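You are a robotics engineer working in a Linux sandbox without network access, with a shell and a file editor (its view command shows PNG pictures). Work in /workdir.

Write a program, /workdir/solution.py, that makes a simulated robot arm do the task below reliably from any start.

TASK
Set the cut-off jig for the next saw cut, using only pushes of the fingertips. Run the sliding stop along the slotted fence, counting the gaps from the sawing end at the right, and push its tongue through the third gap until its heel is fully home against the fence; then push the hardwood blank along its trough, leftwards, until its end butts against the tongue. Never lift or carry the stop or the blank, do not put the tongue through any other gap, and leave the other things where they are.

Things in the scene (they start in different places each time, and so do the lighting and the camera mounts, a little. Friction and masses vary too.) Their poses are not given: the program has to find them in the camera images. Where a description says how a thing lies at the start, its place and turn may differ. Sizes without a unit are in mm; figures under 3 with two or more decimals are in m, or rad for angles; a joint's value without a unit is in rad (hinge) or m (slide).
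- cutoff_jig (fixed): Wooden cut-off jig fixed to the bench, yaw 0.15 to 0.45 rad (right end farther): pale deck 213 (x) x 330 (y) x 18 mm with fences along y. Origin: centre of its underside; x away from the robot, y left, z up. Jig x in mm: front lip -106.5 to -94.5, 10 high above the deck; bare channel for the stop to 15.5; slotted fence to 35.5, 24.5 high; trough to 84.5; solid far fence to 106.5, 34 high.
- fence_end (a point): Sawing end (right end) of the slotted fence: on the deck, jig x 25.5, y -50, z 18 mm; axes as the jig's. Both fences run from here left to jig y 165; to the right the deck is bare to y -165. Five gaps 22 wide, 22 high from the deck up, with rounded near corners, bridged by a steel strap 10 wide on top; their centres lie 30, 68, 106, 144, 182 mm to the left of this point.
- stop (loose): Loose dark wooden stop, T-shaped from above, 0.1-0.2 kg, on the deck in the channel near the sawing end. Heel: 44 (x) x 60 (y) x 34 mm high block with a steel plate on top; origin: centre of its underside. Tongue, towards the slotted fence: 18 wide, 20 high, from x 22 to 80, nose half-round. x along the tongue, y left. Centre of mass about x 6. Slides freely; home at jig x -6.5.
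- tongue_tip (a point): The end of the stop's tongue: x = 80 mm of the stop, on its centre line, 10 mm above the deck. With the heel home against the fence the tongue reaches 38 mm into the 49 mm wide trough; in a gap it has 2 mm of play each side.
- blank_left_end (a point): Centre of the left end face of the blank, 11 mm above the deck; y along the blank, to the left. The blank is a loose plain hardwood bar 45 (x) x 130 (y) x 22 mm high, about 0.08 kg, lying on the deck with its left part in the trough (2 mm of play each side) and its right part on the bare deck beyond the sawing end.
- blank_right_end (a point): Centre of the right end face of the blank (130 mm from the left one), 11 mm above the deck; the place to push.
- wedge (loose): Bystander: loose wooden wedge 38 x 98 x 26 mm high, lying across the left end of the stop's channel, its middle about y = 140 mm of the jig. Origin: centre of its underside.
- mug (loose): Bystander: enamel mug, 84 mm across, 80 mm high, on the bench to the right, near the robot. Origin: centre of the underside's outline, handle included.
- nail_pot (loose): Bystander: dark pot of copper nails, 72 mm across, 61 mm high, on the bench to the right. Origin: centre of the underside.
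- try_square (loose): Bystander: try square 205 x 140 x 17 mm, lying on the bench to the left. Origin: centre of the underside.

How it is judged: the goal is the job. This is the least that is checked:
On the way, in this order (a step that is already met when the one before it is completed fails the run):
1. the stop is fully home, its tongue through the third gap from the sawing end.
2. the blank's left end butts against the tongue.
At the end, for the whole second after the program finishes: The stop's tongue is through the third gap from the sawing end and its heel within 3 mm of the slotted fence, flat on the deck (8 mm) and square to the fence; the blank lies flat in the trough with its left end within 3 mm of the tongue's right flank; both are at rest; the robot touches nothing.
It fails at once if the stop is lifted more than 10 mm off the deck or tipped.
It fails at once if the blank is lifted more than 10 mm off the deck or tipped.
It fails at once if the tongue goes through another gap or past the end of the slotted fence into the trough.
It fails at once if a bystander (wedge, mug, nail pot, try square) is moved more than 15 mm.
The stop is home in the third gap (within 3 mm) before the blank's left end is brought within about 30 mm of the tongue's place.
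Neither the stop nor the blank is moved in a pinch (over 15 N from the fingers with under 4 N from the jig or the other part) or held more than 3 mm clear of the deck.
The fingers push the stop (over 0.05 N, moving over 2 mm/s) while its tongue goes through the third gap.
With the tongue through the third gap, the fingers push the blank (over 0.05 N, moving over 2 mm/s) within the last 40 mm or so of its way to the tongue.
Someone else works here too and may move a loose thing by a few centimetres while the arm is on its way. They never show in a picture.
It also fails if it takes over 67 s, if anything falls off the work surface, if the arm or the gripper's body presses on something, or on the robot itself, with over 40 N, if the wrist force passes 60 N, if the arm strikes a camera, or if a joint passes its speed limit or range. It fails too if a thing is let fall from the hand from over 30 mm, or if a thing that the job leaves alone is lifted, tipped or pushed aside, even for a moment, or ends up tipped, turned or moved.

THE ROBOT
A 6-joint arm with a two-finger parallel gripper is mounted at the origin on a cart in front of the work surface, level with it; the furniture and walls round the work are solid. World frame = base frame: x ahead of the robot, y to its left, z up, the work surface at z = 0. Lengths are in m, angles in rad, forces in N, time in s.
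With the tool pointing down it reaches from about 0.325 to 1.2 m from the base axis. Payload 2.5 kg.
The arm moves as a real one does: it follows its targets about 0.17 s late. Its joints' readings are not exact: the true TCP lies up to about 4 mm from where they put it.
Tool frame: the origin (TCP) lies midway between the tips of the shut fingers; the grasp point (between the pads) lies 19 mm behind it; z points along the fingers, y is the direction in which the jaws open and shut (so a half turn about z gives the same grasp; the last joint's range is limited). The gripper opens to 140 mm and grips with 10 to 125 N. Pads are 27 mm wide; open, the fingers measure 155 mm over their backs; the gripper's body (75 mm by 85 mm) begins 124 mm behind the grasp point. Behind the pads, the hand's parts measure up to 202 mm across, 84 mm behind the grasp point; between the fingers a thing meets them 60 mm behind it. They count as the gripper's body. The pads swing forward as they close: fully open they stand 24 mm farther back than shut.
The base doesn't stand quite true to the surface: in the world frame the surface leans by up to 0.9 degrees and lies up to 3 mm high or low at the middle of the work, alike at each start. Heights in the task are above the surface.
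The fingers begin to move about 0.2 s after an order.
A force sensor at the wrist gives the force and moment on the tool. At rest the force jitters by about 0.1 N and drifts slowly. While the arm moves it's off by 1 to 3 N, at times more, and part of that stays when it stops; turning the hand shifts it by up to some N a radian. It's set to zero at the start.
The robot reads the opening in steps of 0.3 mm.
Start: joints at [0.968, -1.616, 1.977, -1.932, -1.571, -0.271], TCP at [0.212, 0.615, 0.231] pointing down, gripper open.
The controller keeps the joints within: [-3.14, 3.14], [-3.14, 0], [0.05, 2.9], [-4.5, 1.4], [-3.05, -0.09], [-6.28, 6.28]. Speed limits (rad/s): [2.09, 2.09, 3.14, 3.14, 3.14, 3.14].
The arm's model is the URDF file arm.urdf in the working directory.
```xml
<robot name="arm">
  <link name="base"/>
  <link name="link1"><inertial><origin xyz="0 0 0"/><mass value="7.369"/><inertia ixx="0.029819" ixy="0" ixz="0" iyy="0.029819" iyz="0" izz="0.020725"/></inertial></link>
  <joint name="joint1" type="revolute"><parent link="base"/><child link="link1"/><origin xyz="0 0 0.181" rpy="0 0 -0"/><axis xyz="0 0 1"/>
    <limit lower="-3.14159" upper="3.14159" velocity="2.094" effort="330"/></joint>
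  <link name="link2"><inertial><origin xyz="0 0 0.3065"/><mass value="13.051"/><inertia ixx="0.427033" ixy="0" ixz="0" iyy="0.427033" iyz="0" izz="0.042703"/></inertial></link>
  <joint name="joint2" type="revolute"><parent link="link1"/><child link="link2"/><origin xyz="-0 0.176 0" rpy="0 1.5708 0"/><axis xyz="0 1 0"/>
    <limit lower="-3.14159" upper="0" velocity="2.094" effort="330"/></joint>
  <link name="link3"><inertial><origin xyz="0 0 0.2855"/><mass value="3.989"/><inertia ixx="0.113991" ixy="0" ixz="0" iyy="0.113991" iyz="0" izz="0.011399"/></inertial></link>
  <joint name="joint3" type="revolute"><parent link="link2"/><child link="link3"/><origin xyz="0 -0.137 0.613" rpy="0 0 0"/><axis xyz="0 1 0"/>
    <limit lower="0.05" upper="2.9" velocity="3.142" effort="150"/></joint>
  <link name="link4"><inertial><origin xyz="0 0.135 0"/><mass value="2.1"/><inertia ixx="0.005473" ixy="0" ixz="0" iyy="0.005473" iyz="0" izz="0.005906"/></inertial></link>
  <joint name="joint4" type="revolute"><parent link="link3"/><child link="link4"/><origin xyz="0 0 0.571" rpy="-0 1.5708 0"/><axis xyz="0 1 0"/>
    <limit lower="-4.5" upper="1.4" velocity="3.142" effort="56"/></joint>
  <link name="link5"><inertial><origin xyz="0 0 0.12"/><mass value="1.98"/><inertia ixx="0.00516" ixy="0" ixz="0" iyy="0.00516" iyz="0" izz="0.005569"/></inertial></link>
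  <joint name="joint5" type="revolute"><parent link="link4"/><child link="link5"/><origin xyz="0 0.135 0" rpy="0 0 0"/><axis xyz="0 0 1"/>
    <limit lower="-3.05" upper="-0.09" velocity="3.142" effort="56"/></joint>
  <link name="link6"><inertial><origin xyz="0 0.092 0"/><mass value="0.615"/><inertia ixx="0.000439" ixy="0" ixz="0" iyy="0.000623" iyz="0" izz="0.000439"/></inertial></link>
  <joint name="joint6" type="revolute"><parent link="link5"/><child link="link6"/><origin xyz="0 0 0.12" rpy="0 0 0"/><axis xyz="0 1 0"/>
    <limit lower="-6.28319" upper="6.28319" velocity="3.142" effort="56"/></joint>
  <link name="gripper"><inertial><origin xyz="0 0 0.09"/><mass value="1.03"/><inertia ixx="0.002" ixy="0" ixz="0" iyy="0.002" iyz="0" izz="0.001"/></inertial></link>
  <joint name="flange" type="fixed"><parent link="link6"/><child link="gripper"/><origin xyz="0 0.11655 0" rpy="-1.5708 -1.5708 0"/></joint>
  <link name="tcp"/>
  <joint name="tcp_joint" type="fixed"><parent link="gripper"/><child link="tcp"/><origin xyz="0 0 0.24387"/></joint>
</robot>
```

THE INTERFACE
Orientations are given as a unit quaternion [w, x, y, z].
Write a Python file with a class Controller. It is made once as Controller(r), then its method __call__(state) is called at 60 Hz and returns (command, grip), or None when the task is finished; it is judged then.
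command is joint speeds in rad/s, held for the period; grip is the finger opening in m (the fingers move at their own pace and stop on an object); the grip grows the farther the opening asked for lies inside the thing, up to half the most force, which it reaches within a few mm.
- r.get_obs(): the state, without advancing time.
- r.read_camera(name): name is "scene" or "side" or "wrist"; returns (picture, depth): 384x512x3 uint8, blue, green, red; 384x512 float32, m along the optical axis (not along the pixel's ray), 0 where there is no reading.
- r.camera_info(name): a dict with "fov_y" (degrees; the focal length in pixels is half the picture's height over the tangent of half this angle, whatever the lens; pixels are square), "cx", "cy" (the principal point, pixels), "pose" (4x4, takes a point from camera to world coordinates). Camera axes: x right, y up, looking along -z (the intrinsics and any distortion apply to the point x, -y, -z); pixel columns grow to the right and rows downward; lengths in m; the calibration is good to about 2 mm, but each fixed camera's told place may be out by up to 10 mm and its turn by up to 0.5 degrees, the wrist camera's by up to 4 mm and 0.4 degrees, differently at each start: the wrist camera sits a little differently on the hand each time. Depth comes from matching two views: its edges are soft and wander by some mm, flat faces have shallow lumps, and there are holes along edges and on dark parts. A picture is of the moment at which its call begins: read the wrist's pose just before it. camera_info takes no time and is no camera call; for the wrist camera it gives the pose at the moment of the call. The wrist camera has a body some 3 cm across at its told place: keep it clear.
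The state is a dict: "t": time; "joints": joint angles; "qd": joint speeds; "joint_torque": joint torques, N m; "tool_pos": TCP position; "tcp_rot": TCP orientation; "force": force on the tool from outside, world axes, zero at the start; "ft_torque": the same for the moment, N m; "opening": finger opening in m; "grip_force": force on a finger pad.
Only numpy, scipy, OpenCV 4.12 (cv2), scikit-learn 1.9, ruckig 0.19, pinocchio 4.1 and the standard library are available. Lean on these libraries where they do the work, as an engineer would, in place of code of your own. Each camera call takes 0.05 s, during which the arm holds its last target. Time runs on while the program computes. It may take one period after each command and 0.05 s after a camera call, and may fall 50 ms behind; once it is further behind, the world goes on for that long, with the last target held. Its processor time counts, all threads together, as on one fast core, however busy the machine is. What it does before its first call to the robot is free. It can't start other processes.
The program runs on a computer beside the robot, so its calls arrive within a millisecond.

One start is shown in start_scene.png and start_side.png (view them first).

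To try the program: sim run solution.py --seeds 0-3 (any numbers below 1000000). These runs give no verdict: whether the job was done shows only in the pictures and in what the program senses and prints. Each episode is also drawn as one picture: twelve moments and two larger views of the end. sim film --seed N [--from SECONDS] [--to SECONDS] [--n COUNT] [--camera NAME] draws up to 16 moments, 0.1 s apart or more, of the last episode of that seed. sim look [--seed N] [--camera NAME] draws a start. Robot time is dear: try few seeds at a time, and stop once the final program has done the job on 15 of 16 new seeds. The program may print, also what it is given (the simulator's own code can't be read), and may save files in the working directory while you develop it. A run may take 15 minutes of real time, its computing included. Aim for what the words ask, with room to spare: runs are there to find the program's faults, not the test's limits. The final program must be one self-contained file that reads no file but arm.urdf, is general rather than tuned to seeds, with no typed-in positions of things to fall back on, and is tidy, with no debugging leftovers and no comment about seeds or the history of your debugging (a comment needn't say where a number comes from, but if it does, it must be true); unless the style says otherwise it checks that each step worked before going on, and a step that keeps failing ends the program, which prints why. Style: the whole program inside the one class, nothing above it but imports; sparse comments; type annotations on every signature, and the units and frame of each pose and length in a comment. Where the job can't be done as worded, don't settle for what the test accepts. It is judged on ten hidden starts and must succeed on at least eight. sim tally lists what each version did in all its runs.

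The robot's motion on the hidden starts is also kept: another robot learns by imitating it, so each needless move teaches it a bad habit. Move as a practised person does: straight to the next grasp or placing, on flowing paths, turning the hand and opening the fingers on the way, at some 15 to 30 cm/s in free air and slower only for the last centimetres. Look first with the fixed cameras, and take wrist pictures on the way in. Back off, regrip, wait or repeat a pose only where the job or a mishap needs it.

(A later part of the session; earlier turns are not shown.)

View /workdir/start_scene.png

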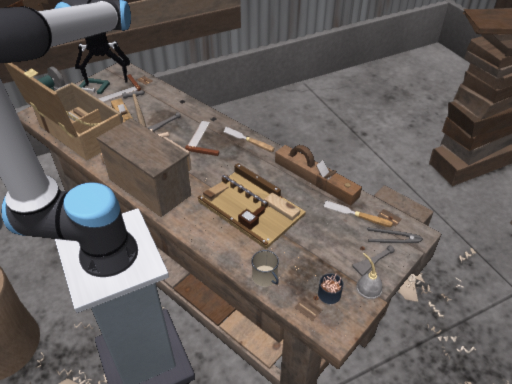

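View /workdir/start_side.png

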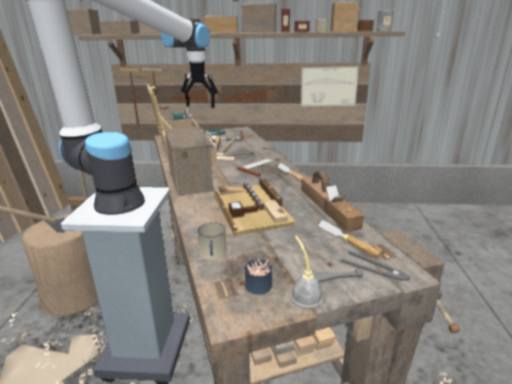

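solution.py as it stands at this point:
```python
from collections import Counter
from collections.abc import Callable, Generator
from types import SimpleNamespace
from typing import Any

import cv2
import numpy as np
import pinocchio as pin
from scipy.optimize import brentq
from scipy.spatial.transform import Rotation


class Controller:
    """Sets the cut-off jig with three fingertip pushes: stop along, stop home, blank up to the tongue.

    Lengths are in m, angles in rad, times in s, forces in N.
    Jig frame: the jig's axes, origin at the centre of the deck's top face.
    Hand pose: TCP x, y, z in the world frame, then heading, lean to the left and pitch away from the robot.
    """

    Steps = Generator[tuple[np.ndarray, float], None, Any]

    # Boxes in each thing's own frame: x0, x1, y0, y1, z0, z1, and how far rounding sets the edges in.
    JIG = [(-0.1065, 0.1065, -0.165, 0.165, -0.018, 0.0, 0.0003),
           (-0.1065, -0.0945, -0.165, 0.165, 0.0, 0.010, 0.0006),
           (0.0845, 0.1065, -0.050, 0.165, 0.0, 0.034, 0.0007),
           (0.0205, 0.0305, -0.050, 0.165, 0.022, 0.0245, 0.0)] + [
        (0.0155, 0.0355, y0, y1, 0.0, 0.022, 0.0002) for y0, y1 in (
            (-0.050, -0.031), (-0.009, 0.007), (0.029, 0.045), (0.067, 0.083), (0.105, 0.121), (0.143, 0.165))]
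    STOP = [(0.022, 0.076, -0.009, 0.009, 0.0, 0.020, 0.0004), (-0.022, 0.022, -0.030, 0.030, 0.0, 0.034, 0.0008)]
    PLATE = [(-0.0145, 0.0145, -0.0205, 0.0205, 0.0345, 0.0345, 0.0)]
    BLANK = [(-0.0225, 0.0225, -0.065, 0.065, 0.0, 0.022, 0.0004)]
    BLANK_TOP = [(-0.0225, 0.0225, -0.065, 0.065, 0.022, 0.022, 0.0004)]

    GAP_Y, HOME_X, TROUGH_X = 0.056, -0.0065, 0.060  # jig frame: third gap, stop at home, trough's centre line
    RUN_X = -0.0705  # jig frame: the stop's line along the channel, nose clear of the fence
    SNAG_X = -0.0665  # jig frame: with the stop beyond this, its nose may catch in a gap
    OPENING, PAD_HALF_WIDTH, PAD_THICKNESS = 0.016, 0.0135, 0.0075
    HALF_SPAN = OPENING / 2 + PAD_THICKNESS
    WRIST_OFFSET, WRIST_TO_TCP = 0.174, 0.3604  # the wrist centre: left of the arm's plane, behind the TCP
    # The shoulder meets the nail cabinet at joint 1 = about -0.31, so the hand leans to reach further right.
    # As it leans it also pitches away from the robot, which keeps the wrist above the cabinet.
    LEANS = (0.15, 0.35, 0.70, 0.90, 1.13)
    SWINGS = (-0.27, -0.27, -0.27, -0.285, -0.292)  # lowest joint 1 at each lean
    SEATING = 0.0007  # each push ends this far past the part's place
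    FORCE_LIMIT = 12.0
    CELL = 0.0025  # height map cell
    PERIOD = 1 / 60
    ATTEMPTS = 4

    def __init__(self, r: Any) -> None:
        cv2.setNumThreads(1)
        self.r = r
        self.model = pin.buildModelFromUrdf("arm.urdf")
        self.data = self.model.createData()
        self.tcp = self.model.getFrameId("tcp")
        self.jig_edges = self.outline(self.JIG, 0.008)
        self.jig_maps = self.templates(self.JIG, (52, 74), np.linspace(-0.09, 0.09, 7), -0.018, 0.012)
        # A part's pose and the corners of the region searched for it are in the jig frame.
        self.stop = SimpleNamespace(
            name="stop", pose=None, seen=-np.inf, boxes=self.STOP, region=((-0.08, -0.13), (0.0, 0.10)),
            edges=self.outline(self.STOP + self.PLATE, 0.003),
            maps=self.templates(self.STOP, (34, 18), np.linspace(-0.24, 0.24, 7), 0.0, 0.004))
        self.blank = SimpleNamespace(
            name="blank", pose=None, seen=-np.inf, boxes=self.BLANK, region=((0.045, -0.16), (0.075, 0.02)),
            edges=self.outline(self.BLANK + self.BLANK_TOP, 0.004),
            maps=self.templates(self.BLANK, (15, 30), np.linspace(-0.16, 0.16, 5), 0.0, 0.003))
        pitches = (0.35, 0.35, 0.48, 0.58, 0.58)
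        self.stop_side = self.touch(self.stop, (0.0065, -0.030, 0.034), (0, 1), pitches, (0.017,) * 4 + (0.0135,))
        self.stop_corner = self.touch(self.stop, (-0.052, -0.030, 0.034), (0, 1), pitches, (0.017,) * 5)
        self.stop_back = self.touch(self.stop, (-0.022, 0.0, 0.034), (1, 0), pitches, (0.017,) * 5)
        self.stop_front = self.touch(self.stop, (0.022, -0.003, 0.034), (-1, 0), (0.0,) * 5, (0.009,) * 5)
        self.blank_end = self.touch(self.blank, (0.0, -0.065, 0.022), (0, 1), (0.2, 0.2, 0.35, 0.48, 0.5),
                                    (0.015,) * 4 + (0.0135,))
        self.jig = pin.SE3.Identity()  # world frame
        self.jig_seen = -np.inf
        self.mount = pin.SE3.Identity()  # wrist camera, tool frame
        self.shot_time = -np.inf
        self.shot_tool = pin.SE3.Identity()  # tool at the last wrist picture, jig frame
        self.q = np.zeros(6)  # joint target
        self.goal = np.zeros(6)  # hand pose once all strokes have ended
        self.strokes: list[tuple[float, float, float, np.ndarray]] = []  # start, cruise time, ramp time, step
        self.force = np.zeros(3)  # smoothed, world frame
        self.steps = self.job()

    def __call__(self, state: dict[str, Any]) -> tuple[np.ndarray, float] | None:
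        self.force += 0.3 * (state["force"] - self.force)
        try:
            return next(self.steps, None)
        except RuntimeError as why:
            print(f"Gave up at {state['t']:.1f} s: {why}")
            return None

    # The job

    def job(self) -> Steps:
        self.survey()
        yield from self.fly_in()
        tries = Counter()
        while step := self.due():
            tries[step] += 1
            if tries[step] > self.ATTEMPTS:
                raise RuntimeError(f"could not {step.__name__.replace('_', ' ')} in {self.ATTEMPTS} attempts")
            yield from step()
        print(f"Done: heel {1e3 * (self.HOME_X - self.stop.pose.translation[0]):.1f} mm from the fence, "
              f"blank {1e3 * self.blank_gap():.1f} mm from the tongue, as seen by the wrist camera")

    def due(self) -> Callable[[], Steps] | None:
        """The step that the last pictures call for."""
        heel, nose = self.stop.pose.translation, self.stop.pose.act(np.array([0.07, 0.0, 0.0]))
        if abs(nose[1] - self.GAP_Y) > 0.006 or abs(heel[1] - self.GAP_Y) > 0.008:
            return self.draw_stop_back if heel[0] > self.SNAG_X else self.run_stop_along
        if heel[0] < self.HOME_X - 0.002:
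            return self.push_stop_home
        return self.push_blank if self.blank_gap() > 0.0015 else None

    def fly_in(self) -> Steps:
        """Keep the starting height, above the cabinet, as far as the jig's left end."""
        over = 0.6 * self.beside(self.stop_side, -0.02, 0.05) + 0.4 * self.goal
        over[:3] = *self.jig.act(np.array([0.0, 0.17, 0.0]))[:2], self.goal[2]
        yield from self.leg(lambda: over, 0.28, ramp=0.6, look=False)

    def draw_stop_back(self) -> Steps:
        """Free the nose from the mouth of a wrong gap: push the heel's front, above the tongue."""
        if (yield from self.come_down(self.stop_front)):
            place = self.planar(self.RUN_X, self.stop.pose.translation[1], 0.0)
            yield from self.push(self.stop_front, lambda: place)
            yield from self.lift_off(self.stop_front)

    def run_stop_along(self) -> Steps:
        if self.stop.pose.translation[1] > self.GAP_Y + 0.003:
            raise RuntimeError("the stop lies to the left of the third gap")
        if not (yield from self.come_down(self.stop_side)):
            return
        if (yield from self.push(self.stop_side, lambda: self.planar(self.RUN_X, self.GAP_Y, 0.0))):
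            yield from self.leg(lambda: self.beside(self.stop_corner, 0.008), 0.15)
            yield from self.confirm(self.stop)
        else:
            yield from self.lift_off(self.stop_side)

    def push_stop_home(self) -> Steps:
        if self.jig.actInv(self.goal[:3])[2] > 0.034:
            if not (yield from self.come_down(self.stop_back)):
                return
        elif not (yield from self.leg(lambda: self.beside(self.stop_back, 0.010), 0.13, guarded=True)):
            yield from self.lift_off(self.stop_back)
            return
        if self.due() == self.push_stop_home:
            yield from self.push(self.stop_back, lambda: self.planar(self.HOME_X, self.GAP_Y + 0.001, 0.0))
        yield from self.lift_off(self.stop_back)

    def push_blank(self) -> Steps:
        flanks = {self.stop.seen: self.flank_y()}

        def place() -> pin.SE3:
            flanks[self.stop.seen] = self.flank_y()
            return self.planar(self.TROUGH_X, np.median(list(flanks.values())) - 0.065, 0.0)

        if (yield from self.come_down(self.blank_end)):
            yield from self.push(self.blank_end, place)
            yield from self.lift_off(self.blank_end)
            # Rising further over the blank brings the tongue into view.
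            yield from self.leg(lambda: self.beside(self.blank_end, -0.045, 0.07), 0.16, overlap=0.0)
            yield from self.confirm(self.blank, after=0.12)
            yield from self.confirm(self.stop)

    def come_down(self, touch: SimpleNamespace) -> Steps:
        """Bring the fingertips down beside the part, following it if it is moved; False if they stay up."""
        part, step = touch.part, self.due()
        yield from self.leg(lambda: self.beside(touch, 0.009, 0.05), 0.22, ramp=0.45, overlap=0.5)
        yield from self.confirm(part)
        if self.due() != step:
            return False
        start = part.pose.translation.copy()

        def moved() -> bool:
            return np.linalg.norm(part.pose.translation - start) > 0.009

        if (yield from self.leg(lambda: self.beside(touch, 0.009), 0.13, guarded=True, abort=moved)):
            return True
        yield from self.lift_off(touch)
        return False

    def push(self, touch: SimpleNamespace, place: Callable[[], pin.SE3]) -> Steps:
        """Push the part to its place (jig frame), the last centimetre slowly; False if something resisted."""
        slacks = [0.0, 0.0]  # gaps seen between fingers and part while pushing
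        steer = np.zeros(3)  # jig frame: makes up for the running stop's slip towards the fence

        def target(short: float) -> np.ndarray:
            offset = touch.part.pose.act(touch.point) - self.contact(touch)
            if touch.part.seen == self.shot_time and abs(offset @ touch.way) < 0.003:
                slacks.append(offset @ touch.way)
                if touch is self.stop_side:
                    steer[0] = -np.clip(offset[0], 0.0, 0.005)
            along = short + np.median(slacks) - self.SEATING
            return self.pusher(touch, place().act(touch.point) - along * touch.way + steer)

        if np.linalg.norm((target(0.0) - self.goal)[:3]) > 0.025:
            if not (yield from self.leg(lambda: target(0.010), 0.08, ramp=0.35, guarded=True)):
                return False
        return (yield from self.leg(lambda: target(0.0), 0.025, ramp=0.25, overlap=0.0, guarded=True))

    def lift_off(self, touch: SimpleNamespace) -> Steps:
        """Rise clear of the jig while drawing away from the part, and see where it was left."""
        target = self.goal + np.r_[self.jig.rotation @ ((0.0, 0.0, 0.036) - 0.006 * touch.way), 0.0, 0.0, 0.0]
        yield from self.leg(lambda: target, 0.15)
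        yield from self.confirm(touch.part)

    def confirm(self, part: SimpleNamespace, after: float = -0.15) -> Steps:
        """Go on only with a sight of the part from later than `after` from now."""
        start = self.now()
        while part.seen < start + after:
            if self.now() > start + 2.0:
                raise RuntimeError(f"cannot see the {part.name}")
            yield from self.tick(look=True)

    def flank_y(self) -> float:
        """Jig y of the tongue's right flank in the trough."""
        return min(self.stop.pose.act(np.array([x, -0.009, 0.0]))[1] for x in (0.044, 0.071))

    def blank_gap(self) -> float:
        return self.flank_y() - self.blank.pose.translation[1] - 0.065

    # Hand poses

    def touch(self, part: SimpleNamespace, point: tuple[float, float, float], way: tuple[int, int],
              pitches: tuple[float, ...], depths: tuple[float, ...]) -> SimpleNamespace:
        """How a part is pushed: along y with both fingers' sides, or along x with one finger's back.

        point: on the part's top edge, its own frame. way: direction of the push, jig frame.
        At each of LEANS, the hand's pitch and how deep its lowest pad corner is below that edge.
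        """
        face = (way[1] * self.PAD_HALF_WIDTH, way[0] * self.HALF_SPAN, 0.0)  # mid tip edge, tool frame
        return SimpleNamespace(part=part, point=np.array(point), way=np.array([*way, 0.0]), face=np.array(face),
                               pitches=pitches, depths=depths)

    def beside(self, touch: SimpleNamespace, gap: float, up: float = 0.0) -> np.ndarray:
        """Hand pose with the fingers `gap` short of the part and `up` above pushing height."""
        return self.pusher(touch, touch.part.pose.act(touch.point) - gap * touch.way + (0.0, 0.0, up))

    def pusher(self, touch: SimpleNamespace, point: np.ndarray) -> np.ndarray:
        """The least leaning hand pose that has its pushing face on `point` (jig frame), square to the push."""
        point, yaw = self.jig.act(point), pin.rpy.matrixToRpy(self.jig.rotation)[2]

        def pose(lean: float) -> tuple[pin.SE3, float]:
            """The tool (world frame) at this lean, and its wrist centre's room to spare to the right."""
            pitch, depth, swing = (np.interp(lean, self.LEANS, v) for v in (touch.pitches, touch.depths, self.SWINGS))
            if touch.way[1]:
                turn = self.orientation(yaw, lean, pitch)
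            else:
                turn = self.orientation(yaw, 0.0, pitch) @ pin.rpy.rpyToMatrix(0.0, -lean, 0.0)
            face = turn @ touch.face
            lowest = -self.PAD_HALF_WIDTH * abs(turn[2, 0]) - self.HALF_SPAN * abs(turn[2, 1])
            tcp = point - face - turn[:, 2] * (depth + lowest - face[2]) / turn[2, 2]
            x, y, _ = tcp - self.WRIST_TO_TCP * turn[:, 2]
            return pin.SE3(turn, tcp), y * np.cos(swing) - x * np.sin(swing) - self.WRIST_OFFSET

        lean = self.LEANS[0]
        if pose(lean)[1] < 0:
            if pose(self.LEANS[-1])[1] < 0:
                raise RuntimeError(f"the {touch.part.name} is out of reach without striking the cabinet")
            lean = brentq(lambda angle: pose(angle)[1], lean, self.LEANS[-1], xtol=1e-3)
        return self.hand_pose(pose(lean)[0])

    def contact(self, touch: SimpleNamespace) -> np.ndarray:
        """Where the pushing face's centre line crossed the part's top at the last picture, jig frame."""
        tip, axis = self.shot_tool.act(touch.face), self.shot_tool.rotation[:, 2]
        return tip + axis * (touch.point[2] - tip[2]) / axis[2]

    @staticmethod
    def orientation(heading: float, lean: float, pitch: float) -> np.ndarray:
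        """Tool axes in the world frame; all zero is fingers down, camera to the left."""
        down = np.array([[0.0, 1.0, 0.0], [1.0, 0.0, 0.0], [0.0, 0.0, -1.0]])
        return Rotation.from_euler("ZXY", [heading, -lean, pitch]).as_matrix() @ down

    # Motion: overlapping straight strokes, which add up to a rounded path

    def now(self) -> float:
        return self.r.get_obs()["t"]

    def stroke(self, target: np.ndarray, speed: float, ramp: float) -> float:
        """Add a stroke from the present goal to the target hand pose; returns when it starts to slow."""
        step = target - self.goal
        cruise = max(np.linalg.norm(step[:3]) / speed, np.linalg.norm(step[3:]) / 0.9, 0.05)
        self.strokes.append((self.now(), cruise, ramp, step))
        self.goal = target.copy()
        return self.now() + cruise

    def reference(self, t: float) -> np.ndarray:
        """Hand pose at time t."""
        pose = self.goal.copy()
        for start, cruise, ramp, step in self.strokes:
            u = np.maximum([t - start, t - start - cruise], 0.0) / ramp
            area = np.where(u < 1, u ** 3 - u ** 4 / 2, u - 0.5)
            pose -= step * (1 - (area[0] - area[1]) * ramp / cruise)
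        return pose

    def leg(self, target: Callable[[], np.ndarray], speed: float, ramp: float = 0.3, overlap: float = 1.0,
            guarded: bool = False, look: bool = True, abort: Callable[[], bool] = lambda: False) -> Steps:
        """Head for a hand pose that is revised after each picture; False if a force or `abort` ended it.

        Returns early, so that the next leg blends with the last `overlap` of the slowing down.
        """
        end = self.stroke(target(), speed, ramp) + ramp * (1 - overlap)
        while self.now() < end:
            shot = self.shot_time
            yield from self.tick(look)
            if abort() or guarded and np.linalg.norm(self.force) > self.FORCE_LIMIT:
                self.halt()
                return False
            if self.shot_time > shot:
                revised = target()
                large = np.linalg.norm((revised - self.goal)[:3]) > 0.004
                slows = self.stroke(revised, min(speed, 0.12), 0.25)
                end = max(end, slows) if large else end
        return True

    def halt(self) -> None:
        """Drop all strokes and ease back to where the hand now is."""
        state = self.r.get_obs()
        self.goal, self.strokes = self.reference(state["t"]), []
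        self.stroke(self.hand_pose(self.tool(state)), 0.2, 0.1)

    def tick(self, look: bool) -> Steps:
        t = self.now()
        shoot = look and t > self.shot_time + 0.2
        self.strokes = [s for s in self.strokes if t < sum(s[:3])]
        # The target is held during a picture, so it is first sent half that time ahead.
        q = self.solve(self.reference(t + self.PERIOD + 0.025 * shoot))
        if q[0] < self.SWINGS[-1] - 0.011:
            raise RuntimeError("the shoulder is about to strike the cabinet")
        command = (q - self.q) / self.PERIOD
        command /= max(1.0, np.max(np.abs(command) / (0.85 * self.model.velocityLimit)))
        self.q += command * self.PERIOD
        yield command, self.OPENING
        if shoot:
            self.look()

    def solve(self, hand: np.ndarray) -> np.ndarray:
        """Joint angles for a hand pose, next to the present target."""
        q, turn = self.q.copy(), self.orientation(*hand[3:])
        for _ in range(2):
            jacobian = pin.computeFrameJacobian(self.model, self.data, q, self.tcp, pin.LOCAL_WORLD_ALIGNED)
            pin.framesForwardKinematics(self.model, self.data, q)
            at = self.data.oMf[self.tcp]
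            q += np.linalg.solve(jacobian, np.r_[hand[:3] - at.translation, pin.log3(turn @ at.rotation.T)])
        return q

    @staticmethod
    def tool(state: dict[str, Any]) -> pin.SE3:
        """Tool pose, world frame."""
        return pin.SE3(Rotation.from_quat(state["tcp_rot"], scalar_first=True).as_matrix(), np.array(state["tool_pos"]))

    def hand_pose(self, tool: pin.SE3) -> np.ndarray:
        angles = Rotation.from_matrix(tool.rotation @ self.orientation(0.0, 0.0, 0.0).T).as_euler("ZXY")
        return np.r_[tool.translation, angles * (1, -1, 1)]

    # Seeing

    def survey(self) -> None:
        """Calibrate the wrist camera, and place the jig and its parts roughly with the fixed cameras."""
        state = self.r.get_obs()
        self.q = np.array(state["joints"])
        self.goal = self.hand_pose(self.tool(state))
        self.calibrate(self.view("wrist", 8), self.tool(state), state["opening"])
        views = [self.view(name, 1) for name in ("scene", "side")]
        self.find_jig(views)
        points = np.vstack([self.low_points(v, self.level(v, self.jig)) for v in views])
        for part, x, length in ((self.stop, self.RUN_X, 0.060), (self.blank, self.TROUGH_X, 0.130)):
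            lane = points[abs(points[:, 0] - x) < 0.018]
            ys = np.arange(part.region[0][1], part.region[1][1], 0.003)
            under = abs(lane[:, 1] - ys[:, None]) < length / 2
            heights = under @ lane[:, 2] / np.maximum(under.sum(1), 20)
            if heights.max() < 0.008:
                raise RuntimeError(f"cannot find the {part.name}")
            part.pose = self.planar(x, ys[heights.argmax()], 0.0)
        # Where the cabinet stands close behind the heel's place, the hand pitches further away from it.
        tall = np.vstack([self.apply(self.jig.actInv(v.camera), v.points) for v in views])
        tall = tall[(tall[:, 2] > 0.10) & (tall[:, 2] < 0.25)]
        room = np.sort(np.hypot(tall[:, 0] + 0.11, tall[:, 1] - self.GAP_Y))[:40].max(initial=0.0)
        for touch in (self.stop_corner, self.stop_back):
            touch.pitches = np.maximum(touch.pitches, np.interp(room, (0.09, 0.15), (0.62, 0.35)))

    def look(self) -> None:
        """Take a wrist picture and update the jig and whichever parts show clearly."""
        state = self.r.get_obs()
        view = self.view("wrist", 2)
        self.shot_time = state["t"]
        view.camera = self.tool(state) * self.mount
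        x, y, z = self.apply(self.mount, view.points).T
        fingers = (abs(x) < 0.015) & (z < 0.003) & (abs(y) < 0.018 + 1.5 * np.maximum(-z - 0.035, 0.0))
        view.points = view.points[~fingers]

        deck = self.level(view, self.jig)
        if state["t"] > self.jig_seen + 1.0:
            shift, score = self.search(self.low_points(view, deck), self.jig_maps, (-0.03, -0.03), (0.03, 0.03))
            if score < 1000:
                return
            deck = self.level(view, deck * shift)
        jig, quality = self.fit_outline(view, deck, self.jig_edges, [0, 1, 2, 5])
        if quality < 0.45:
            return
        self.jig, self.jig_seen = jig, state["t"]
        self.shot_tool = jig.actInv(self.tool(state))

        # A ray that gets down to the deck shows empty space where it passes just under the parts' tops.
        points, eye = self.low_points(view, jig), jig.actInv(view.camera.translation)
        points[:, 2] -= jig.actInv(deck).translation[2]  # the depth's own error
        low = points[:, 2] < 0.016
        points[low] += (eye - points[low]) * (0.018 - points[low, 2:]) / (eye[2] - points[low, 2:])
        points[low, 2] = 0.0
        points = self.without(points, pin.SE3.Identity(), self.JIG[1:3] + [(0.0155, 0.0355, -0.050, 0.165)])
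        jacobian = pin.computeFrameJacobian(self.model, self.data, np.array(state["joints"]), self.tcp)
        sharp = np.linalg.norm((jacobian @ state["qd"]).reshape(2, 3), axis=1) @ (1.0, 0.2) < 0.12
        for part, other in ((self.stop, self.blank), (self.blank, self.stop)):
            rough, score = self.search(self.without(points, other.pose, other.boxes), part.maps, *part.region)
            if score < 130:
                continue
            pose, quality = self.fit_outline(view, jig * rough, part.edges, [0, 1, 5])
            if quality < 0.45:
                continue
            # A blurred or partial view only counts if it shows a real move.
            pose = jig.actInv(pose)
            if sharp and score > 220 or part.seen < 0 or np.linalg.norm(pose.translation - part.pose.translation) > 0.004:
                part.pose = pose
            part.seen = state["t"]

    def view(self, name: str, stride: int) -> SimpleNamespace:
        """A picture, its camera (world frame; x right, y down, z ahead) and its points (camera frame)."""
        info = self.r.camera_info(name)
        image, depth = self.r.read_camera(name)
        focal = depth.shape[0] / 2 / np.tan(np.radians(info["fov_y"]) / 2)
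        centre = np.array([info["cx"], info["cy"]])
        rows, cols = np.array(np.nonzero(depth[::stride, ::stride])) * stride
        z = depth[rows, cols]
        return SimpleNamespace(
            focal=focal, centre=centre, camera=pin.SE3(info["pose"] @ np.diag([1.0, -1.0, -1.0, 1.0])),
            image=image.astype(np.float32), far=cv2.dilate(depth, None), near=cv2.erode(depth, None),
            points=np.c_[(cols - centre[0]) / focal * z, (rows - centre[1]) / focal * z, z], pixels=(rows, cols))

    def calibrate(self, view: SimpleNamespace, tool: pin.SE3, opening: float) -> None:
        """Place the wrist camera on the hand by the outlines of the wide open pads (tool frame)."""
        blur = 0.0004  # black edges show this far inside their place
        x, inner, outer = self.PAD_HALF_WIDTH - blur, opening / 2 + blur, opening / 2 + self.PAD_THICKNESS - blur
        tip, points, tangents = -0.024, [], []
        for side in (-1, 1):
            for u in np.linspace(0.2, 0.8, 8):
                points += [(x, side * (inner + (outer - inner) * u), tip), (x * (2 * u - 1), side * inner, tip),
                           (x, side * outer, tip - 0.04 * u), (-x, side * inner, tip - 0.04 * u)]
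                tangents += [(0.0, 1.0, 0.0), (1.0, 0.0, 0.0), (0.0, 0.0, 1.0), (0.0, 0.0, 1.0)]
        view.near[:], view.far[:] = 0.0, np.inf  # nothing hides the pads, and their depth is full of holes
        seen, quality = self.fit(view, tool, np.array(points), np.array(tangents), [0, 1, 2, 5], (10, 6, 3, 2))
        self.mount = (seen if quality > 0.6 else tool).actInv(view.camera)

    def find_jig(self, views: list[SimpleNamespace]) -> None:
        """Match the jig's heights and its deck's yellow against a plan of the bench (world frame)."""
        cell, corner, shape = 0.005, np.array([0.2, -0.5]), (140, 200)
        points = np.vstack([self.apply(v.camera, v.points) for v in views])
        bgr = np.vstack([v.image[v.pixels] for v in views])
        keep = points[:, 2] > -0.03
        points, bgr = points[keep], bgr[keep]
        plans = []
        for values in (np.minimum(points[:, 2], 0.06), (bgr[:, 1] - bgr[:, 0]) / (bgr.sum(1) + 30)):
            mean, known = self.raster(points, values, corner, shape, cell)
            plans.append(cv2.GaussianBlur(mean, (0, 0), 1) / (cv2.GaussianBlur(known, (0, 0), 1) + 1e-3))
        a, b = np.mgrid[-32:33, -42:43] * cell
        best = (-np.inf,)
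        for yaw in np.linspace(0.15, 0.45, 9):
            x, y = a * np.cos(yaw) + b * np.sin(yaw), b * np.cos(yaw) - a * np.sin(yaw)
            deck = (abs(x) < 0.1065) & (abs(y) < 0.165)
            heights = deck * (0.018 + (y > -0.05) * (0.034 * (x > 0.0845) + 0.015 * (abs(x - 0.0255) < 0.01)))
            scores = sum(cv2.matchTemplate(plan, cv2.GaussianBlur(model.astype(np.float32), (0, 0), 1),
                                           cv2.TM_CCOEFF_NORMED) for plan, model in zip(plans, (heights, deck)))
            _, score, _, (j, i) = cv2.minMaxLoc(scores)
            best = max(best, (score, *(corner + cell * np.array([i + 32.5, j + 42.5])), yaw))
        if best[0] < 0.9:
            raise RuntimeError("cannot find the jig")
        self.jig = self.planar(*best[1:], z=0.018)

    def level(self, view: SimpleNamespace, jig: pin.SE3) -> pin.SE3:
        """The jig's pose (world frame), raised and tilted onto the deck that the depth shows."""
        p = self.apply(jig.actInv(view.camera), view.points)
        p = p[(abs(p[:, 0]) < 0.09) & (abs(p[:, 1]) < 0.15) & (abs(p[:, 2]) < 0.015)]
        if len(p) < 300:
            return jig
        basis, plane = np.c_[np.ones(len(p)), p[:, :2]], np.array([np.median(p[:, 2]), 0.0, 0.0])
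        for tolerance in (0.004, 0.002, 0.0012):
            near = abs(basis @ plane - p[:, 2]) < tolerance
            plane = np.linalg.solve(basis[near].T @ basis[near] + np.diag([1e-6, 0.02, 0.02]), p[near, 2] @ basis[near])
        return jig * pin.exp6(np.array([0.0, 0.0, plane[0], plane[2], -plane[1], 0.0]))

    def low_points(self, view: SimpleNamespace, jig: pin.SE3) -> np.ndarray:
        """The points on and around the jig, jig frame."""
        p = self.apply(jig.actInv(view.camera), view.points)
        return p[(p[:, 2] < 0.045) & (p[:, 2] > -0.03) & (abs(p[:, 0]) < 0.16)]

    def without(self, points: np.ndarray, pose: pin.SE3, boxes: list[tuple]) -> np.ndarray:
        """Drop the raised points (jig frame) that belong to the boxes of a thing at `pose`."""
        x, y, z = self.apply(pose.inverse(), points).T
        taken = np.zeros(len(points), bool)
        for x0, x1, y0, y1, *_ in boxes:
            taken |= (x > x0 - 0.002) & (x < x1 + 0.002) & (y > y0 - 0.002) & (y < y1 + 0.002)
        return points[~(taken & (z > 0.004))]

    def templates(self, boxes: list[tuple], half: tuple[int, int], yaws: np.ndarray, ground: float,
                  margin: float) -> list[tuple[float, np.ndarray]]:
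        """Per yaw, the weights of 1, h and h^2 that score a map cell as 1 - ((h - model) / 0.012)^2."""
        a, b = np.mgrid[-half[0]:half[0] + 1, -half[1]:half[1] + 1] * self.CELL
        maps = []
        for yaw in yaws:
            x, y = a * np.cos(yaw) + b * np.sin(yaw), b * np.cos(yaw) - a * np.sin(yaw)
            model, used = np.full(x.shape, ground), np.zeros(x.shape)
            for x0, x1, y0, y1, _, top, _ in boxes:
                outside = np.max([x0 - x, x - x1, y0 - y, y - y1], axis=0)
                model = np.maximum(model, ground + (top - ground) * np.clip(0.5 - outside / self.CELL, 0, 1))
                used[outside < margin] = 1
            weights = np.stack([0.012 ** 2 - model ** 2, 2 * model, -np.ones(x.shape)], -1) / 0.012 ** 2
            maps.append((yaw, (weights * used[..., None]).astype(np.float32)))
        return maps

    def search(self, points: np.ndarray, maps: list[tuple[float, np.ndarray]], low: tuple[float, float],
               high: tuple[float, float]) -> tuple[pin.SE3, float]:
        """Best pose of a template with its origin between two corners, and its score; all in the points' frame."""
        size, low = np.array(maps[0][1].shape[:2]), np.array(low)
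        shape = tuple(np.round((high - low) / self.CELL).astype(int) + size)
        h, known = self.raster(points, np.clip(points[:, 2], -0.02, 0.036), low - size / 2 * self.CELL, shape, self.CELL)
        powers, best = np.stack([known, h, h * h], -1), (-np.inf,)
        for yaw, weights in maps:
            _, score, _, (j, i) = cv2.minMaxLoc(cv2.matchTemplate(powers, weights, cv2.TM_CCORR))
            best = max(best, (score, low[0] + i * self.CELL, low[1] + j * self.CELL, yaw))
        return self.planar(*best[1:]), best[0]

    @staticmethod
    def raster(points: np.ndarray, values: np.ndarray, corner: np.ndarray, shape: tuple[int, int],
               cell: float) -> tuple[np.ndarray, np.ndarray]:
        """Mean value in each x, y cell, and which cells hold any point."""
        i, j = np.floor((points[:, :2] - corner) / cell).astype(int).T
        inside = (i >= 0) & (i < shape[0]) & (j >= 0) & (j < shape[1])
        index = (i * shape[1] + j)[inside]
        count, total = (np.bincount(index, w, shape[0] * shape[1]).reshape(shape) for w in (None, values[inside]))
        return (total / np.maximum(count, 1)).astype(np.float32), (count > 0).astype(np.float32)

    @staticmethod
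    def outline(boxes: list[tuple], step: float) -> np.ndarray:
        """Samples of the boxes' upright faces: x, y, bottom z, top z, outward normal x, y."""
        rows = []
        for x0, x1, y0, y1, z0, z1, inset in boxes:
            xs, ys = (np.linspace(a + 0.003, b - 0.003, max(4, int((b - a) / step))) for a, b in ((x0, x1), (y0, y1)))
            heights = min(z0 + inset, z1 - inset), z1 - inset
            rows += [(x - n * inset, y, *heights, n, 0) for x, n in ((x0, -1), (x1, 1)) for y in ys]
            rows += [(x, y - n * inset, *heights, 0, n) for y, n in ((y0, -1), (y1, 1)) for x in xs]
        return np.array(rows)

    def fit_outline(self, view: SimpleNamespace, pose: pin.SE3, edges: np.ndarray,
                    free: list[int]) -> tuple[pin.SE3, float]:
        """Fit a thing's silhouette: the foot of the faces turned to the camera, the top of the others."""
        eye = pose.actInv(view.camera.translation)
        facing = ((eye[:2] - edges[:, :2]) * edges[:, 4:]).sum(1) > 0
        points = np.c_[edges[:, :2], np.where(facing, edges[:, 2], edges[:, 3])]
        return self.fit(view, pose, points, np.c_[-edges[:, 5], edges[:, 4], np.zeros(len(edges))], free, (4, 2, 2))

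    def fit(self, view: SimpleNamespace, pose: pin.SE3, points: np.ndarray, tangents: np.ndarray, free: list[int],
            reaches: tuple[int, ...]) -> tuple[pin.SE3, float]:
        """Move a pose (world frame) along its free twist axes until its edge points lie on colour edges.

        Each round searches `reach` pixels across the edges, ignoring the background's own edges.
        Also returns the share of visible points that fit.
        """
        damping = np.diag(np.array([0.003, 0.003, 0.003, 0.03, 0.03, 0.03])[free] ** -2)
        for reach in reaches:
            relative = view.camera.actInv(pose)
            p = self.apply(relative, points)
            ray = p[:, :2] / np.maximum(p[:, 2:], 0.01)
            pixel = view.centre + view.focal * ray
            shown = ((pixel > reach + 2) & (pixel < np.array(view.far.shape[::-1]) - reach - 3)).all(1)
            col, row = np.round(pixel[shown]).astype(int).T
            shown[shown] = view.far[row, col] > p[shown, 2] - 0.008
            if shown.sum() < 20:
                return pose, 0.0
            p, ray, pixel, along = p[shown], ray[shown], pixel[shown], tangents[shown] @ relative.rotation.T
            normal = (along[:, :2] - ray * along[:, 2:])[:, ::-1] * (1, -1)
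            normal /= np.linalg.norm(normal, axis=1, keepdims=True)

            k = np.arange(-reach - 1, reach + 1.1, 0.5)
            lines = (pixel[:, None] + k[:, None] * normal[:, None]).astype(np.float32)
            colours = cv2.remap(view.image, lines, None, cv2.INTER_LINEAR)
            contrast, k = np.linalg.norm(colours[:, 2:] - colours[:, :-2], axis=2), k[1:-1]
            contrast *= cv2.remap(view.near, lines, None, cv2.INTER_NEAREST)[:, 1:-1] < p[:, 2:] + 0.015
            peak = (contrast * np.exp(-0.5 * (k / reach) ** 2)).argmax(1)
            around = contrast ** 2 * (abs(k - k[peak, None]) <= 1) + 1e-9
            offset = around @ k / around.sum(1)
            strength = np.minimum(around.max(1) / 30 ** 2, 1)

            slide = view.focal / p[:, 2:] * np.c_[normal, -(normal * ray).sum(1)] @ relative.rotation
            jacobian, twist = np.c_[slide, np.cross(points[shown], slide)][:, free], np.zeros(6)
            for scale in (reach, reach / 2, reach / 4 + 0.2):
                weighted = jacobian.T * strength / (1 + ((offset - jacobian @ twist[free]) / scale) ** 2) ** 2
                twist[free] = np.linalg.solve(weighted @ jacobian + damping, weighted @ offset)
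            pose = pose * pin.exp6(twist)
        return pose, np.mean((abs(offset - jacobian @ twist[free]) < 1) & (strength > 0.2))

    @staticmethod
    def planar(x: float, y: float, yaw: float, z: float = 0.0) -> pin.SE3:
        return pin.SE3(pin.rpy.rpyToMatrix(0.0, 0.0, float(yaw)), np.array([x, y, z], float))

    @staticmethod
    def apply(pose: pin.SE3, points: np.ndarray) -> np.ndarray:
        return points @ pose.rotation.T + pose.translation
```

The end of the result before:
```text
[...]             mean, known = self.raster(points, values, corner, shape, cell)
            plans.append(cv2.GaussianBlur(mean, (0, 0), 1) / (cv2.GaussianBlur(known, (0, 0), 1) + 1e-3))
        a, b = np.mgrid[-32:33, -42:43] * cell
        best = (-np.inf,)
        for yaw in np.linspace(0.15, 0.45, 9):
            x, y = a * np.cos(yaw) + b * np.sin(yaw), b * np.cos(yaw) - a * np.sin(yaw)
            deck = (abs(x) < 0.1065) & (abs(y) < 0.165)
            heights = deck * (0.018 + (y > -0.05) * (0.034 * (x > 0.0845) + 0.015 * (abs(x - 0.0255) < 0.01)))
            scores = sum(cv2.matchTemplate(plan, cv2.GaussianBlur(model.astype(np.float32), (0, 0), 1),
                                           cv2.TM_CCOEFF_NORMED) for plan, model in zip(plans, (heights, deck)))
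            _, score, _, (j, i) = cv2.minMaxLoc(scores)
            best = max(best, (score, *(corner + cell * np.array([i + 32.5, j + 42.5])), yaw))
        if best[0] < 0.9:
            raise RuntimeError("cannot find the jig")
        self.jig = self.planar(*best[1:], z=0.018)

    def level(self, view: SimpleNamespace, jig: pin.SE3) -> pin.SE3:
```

```bash
cd /workdir; python3 - <<'E'
s=open('solution.py').read()
s=s.replace("        if self.jig.actInv(self.goal[:3])[2] > 0.034:\n","        if self.jig.actInv(self.goal[:3])[2] > 0.043:  # the fingertips are above the parts\n")
s=s.replace('''            if sharp and score > 220 or part.seen < 0 or np.linalg.norm(pose.translation - part.pose.translation) > 0.004:
''','''            moved = part.seen < 0 or np.linalg.norm(pose.translation - part.pose.translation) > 0.004
            if moved or (sharp and score > 220):
''')
s=s.replace("if abort() or guarded and np.linalg.norm(self.force) > self.FORCE_LIMIT:","if abort() or (guarded and np.linalg.norm(self.force) > self.FORCE_LIMIT):")
s=s.replace('''        h, known = self.raster(points, np.clip(points[:, 2], -0.02, 0.036), low - size / 2 * self.CELL, shape, self.CELL)
''','''        corner = low - size / 2 * self.CELL
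        h, known = self.raster(points, np.clip(points[:, 2], -0.02, 0.036), corner, shape, self.CELL)
''')
s=s.replace("(-0.03, -0.03), (0.03, 0.03))","(-0.03, -0.04), (0.03, 0.04))").replace("np.linspace(-0.09, 0.09, 7)","np.linspace(-0.105, 0.105, 7)")
s=s.replace('''    def blank_gap(self) -> float:
''','''    def blank_gap(self) -> float:
        """From the blank's left end to the tongue, along jig y."""
''')
s=s.replace('''    def hand_pose(self, tool: pin.SE3) -> np.ndarray:
''','''    def hand_pose(self, tool: pin.SE3) -> np.ndarray:
        """The hand pose of a tool pose (world frame)."""
''')
s=s.replace('''z: float = 0.0) -> pin.SE3:
''','''z: float = 0.0) -> pin.SE3:
        """A level pose, in the frame of its arguments."""
''').replace('''points: np.ndarray) -> np.ndarray:
        return points @''','''points: np.ndarray) -> np.ndarray:
        """Take points from a pose's own frame to the frame it is given in."""
        return points @''')
s=s.replace("PAD_THICKNESS = 0.016, 0.0135, 0.0075\n","PAD_THICKNESS = 0.016, 0.0135, 0.0075  # along tool y, x, y\n")
open('solution.py','w').write(s)
E
awk 'length>120{print FILENAME": "FNR}' solution.py; sim run solution.py --seeds 100-107 | grep -v -e printed -e drawn
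```

```text
seed 100: ran (15.1 s)
  peaks (forces smoothed over 0.04 s; joint_speed as a share of its limit): {'wrist_N': 6.57, 'joint_speed': 0.23}
    Done: heel 0.2 mm from the fence, blank -0.5 mm from the tongue, as seen by the wrist camera
seed 101: ran (13.9 s)
  peaks (forces smoothed over 0.04 s; joint_speed as a share of its limit): {'wrist_N': 2.86, 'joint_speed': 0.25}
    Done: heel -0.0 mm from the fence, blank 0.4 mm from the tongue, as seen by the wrist camera
seed 102: ran (14.83 s, 0.07 s of it while the program computed)
  peaks (forces smoothed over 0.04 s; joint_speed as a share of its limit): {'wrist_N': 2.27, 'joint_speed': 0.23}
    Done: heel -0.1 mm from the fence, blank -0.4 mm from the tongue, as seen by the wrist camera
seed 103: ran (15.03 s)
  peaks (forces smoothed over 0.04 s; joint_speed as a share of its limit): {'wrist_N': 4.68, 'joint_speed': 0.31}
    Done: heel -0.0 mm from the fence, blank 0.1 mm from the tongue, as seen by the wrist camera
seed 104: ran (13.75 s, 0.08 s of it while the program computed)
  peaks (forces smoothed over 0.04 s; joint_speed as a share of its limit): {'wrist_N': 2.84, 'joint_speed': 0.25}
    Done: heel -0.0 mm from the fence, blank -0.2 mm from the tongue, as seen by the wrist camera
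seed 105: ran (14.56 s, 0.09 s of it while the program computed)
  peaks (forces smoothed over 0.04 s; joint_speed as a share of its limit): {'wrist_N': 1.86, 'joint_speed': 0.25}
    Done: heel -0.0 mm from the fence, blank -0.2 mm from the tongue, as seen by the wrist camera
seed 106: ran (15.26 s, 0.06 s of it while the program computed)
  peaks (forces smoothed over 0.04 s; joint_speed as a share of its limit): {'wrist_N': 2.34, 'joint_speed': 0.24}
    Done: heel -0.0 mm from the fence, blank 0.1 mm from the tongue, as seen by the wrist camera
seed 107: ran (14.63 s)
  peaks (forces smoothed over 0.04 s; joint_speed as a share of its limit): {'wrist_N': 2.38, 'joint_speed': 0.25}
    Done: heel -0.1 mm from the fence, blank -0.5 mm from the tongue, as seen by the wrist camera
8 run
```

```bash
cd /workdir; sim run solution.py --seeds 108-115 | grep -v -e printed -e drawn; python3 - <<'E'
import cv2,glob,numpy as np
T=[]
for k in range(100,116):
    im=cv2.imread(sorted(glob.glob(f'/workdir/pics/film_*_{k}.png'))[-1])[675:945,120:450]
    im=cv2.resize(cv2.convertScaleAbs(im,alpha=1.5),None,fx=1.4,fy=1.4,interpolation=cv2.INTER_CUBIC);cv2.putText(im,str(k),(5,370),0,.7,(255,255,255),2);T.append(im)
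cv2.imwrite('/workdir/dev/a.png',np.vstack([np.hstack(T[i:i+4]) for i in range(0,16,4)]))
E
sim tally
```

View /workdir/dev/a.png

```text
seed 108: ran (14.87 s, 0.07 s of it while the program computed)
  peaks (forces smoothed over 0.04 s; joint_speed as a share of its limit): {'wrist_N': 2.54, 'joint_speed': 0.23}
    Done: heel -0.2 mm from the fence, blank -0.5 mm from the tongue, as seen by the wrist camera
seed 109: ran (14.35 s)
  peaks (forces smoothed over 0.04 s; joint_speed as a share of its limit): {'wrist_N': 2.82, 'joint_speed': 0.24}
    Done: heel -0.1 mm from the fence, blank 0.2 mm from the tongue, as seen by the wrist camera
seed 110: ran (14.34 s, 0.06 s of it while the program computed)
  peaks (forces smoothed over 0.04 s; joint_speed as a share of its limit): {'wrist_N': 4.31, 'joint_speed': 0.24}
    Done: heel -0.2 mm from the fence, blank -0.8 mm from the tongue, as seen by the wrist camera
seed 111: ran (14.72 s, 0.09 s of it while the program computed)
  peaks (forces smoothed over 0.04 s; joint_speed as a share of its limit): {'wrist_N': 1.96, 'joint_speed': 0.25}
    Done: heel -0.0 mm from the fence, blank 0.1 mm from the tongue, as seen by the wrist camera
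seed 112: ran (14.43 s, 0.05 s of it while the program computed)
  peaks (forces smoothed over 0.04 s; joint_speed as a share of its limit): {'wrist_N': 4.28, 'joint_speed': 0.24}
    Done: heel 0.2 mm from the fence, blank -0.2 mm from the tongue, as seen by the wrist camera
seed 113: ran (14.07 s, 0.07 s of it while the program computed)
  peaks (forces smoothed over 0.04 s; joint_speed as a share of its limit): {'wrist_N': 5.55, 'joint_speed': 0.24}
    Done: heel -0.1 mm from the fence, blank -0.6 mm from the tongue, as seen by the wrist camera
seed 114: ran (14.82 s, 0.08 s of it while the program computed)
  peaks (forces smoothed over 0.04 s; joint_speed as a share of its limit): {'wrist_N': 2.71, 'joint_speed': 0.24}
    Done: heel -0.1 mm from the fence, blank -0.3 mm from the tongue, as seen by the wrist camera
seed 115: ran (14.88 s, 0.05 s of it while the program computed)
  peaks (forces smoothed over 0.04 s; joint_speed as a share of its limit): {'wrist_N': 3.64, 'joint_speed': 0.27}
    Done: heel -0.1 mm from the fence, blank -0.5 mm from the tongue, as seen by the wrist camera
8 run
versions 1-3: 14 runs
version 4, dev/probe3.py: 1 runs, on seeds 0; peak wrist force 2 N, highest fall 0 mm, largest shift of a thing to be left alone 0 mm
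version 5, dev/rec.py: 1 runs, on seeds 0; peak wrist force 2 N, highest fall 0 mm, largest shift of a thing to be left alone 0 mm
version 6, dev/rec.py: 3 runs, on seeds 1-3; peak wrist force 3 N, highest fall 0 mm, largest shift of a thing to be left alone 0 mm
version 7, dev/rec.py: 5 runs, on seeds 4-8; peak wrist force 6 N, highest fall 0 mm, largest shift of a thing to be left alone 0 mm
version 8, dev/rec.py: 8 runs, on seeds 0,6,9-14; peak wrist force 6 N, highest fall 0 mm, largest shift of a thing to be left alone 0 mm
version 9, dev/rec.py: 2 runs, on seeds 15-16; peak wrist force 61 N, highest fall 0 mm, largest shift of a thing to be left alone 0 mm
version 10, dev/probe4.py: 50 runs, on seeds 17-66; peak wrist force 0 N, highest fall 0 mm, largest shift of a thing to be left alone 0 mm
version 11, dev/rec.py: 6 runs, on seeds 16,18,22,35,38,55; peak wrist force 3 N, highest fall 0 mm, largest shift of a thing to be left alone 0 mm
version 12, dev/rec.py: 2 runs, on seeds 16,18; peak wrist force 4 N, highest fall 0 mm, largest shift of a thing to be left alone 0 mm
version 13, dev/rec2.py: 1 runs, on seeds 15; peak wrist force 7 N, highest fall 0 mm, largest shift of a thing to be left alone 0 mm
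version 14, dev/rec.py: 3 runs, on seeds 15-16,57; peak wrist force 6 N, highest fall 0 mm, largest shift of a thing to be left alone 0 mm
version 15, solution.py as it stands: 16 runs, on seeds 100-115; peak wrist force 7 N, highest fall 0 mm, largest shift of a thing to be left alone 0 mm
```

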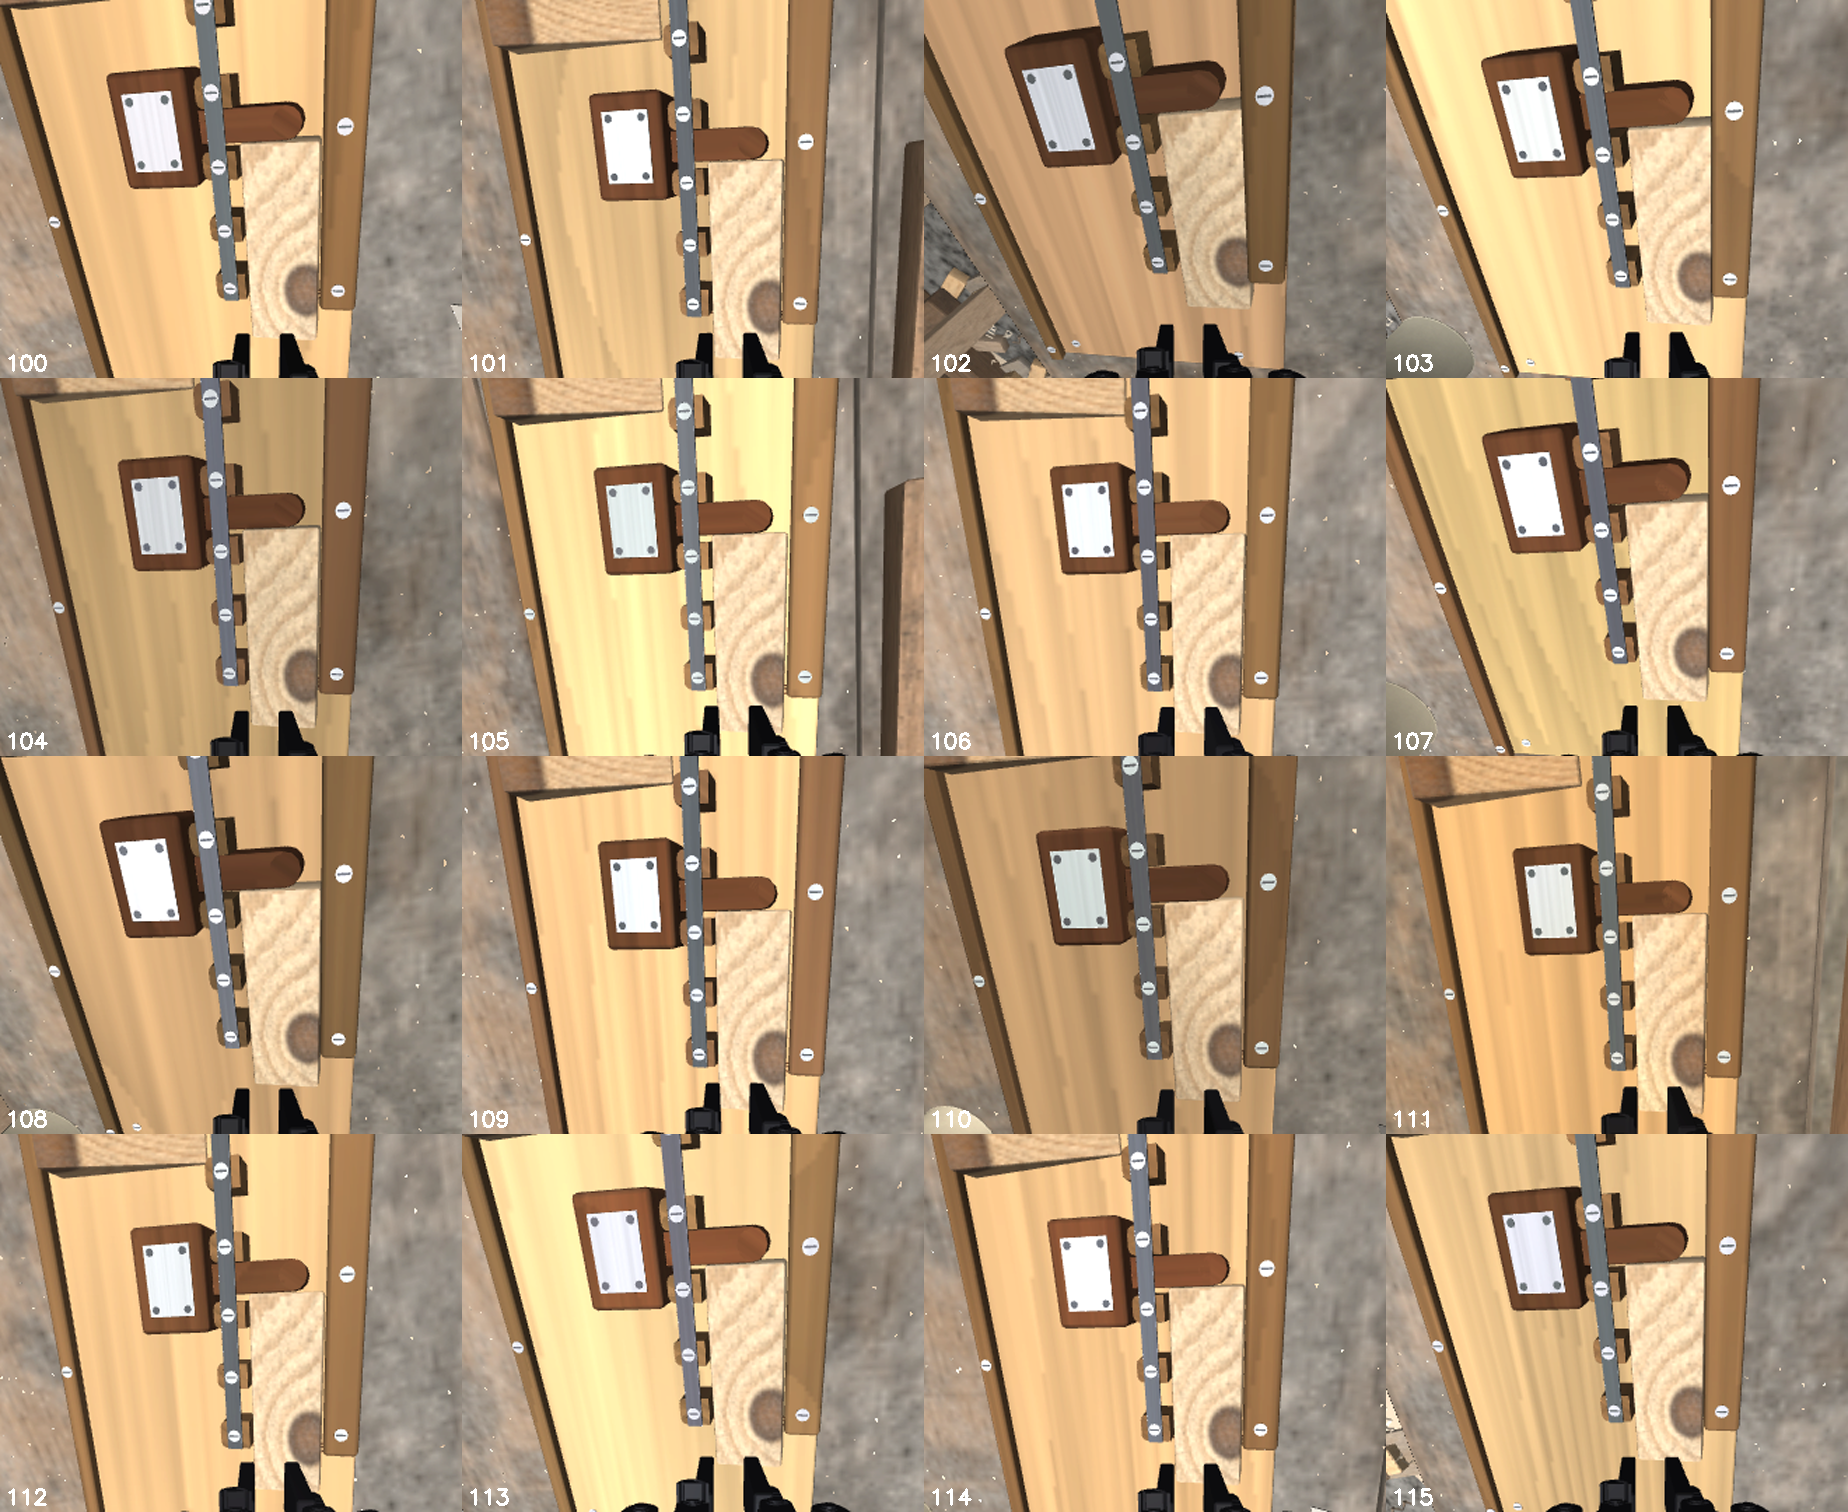

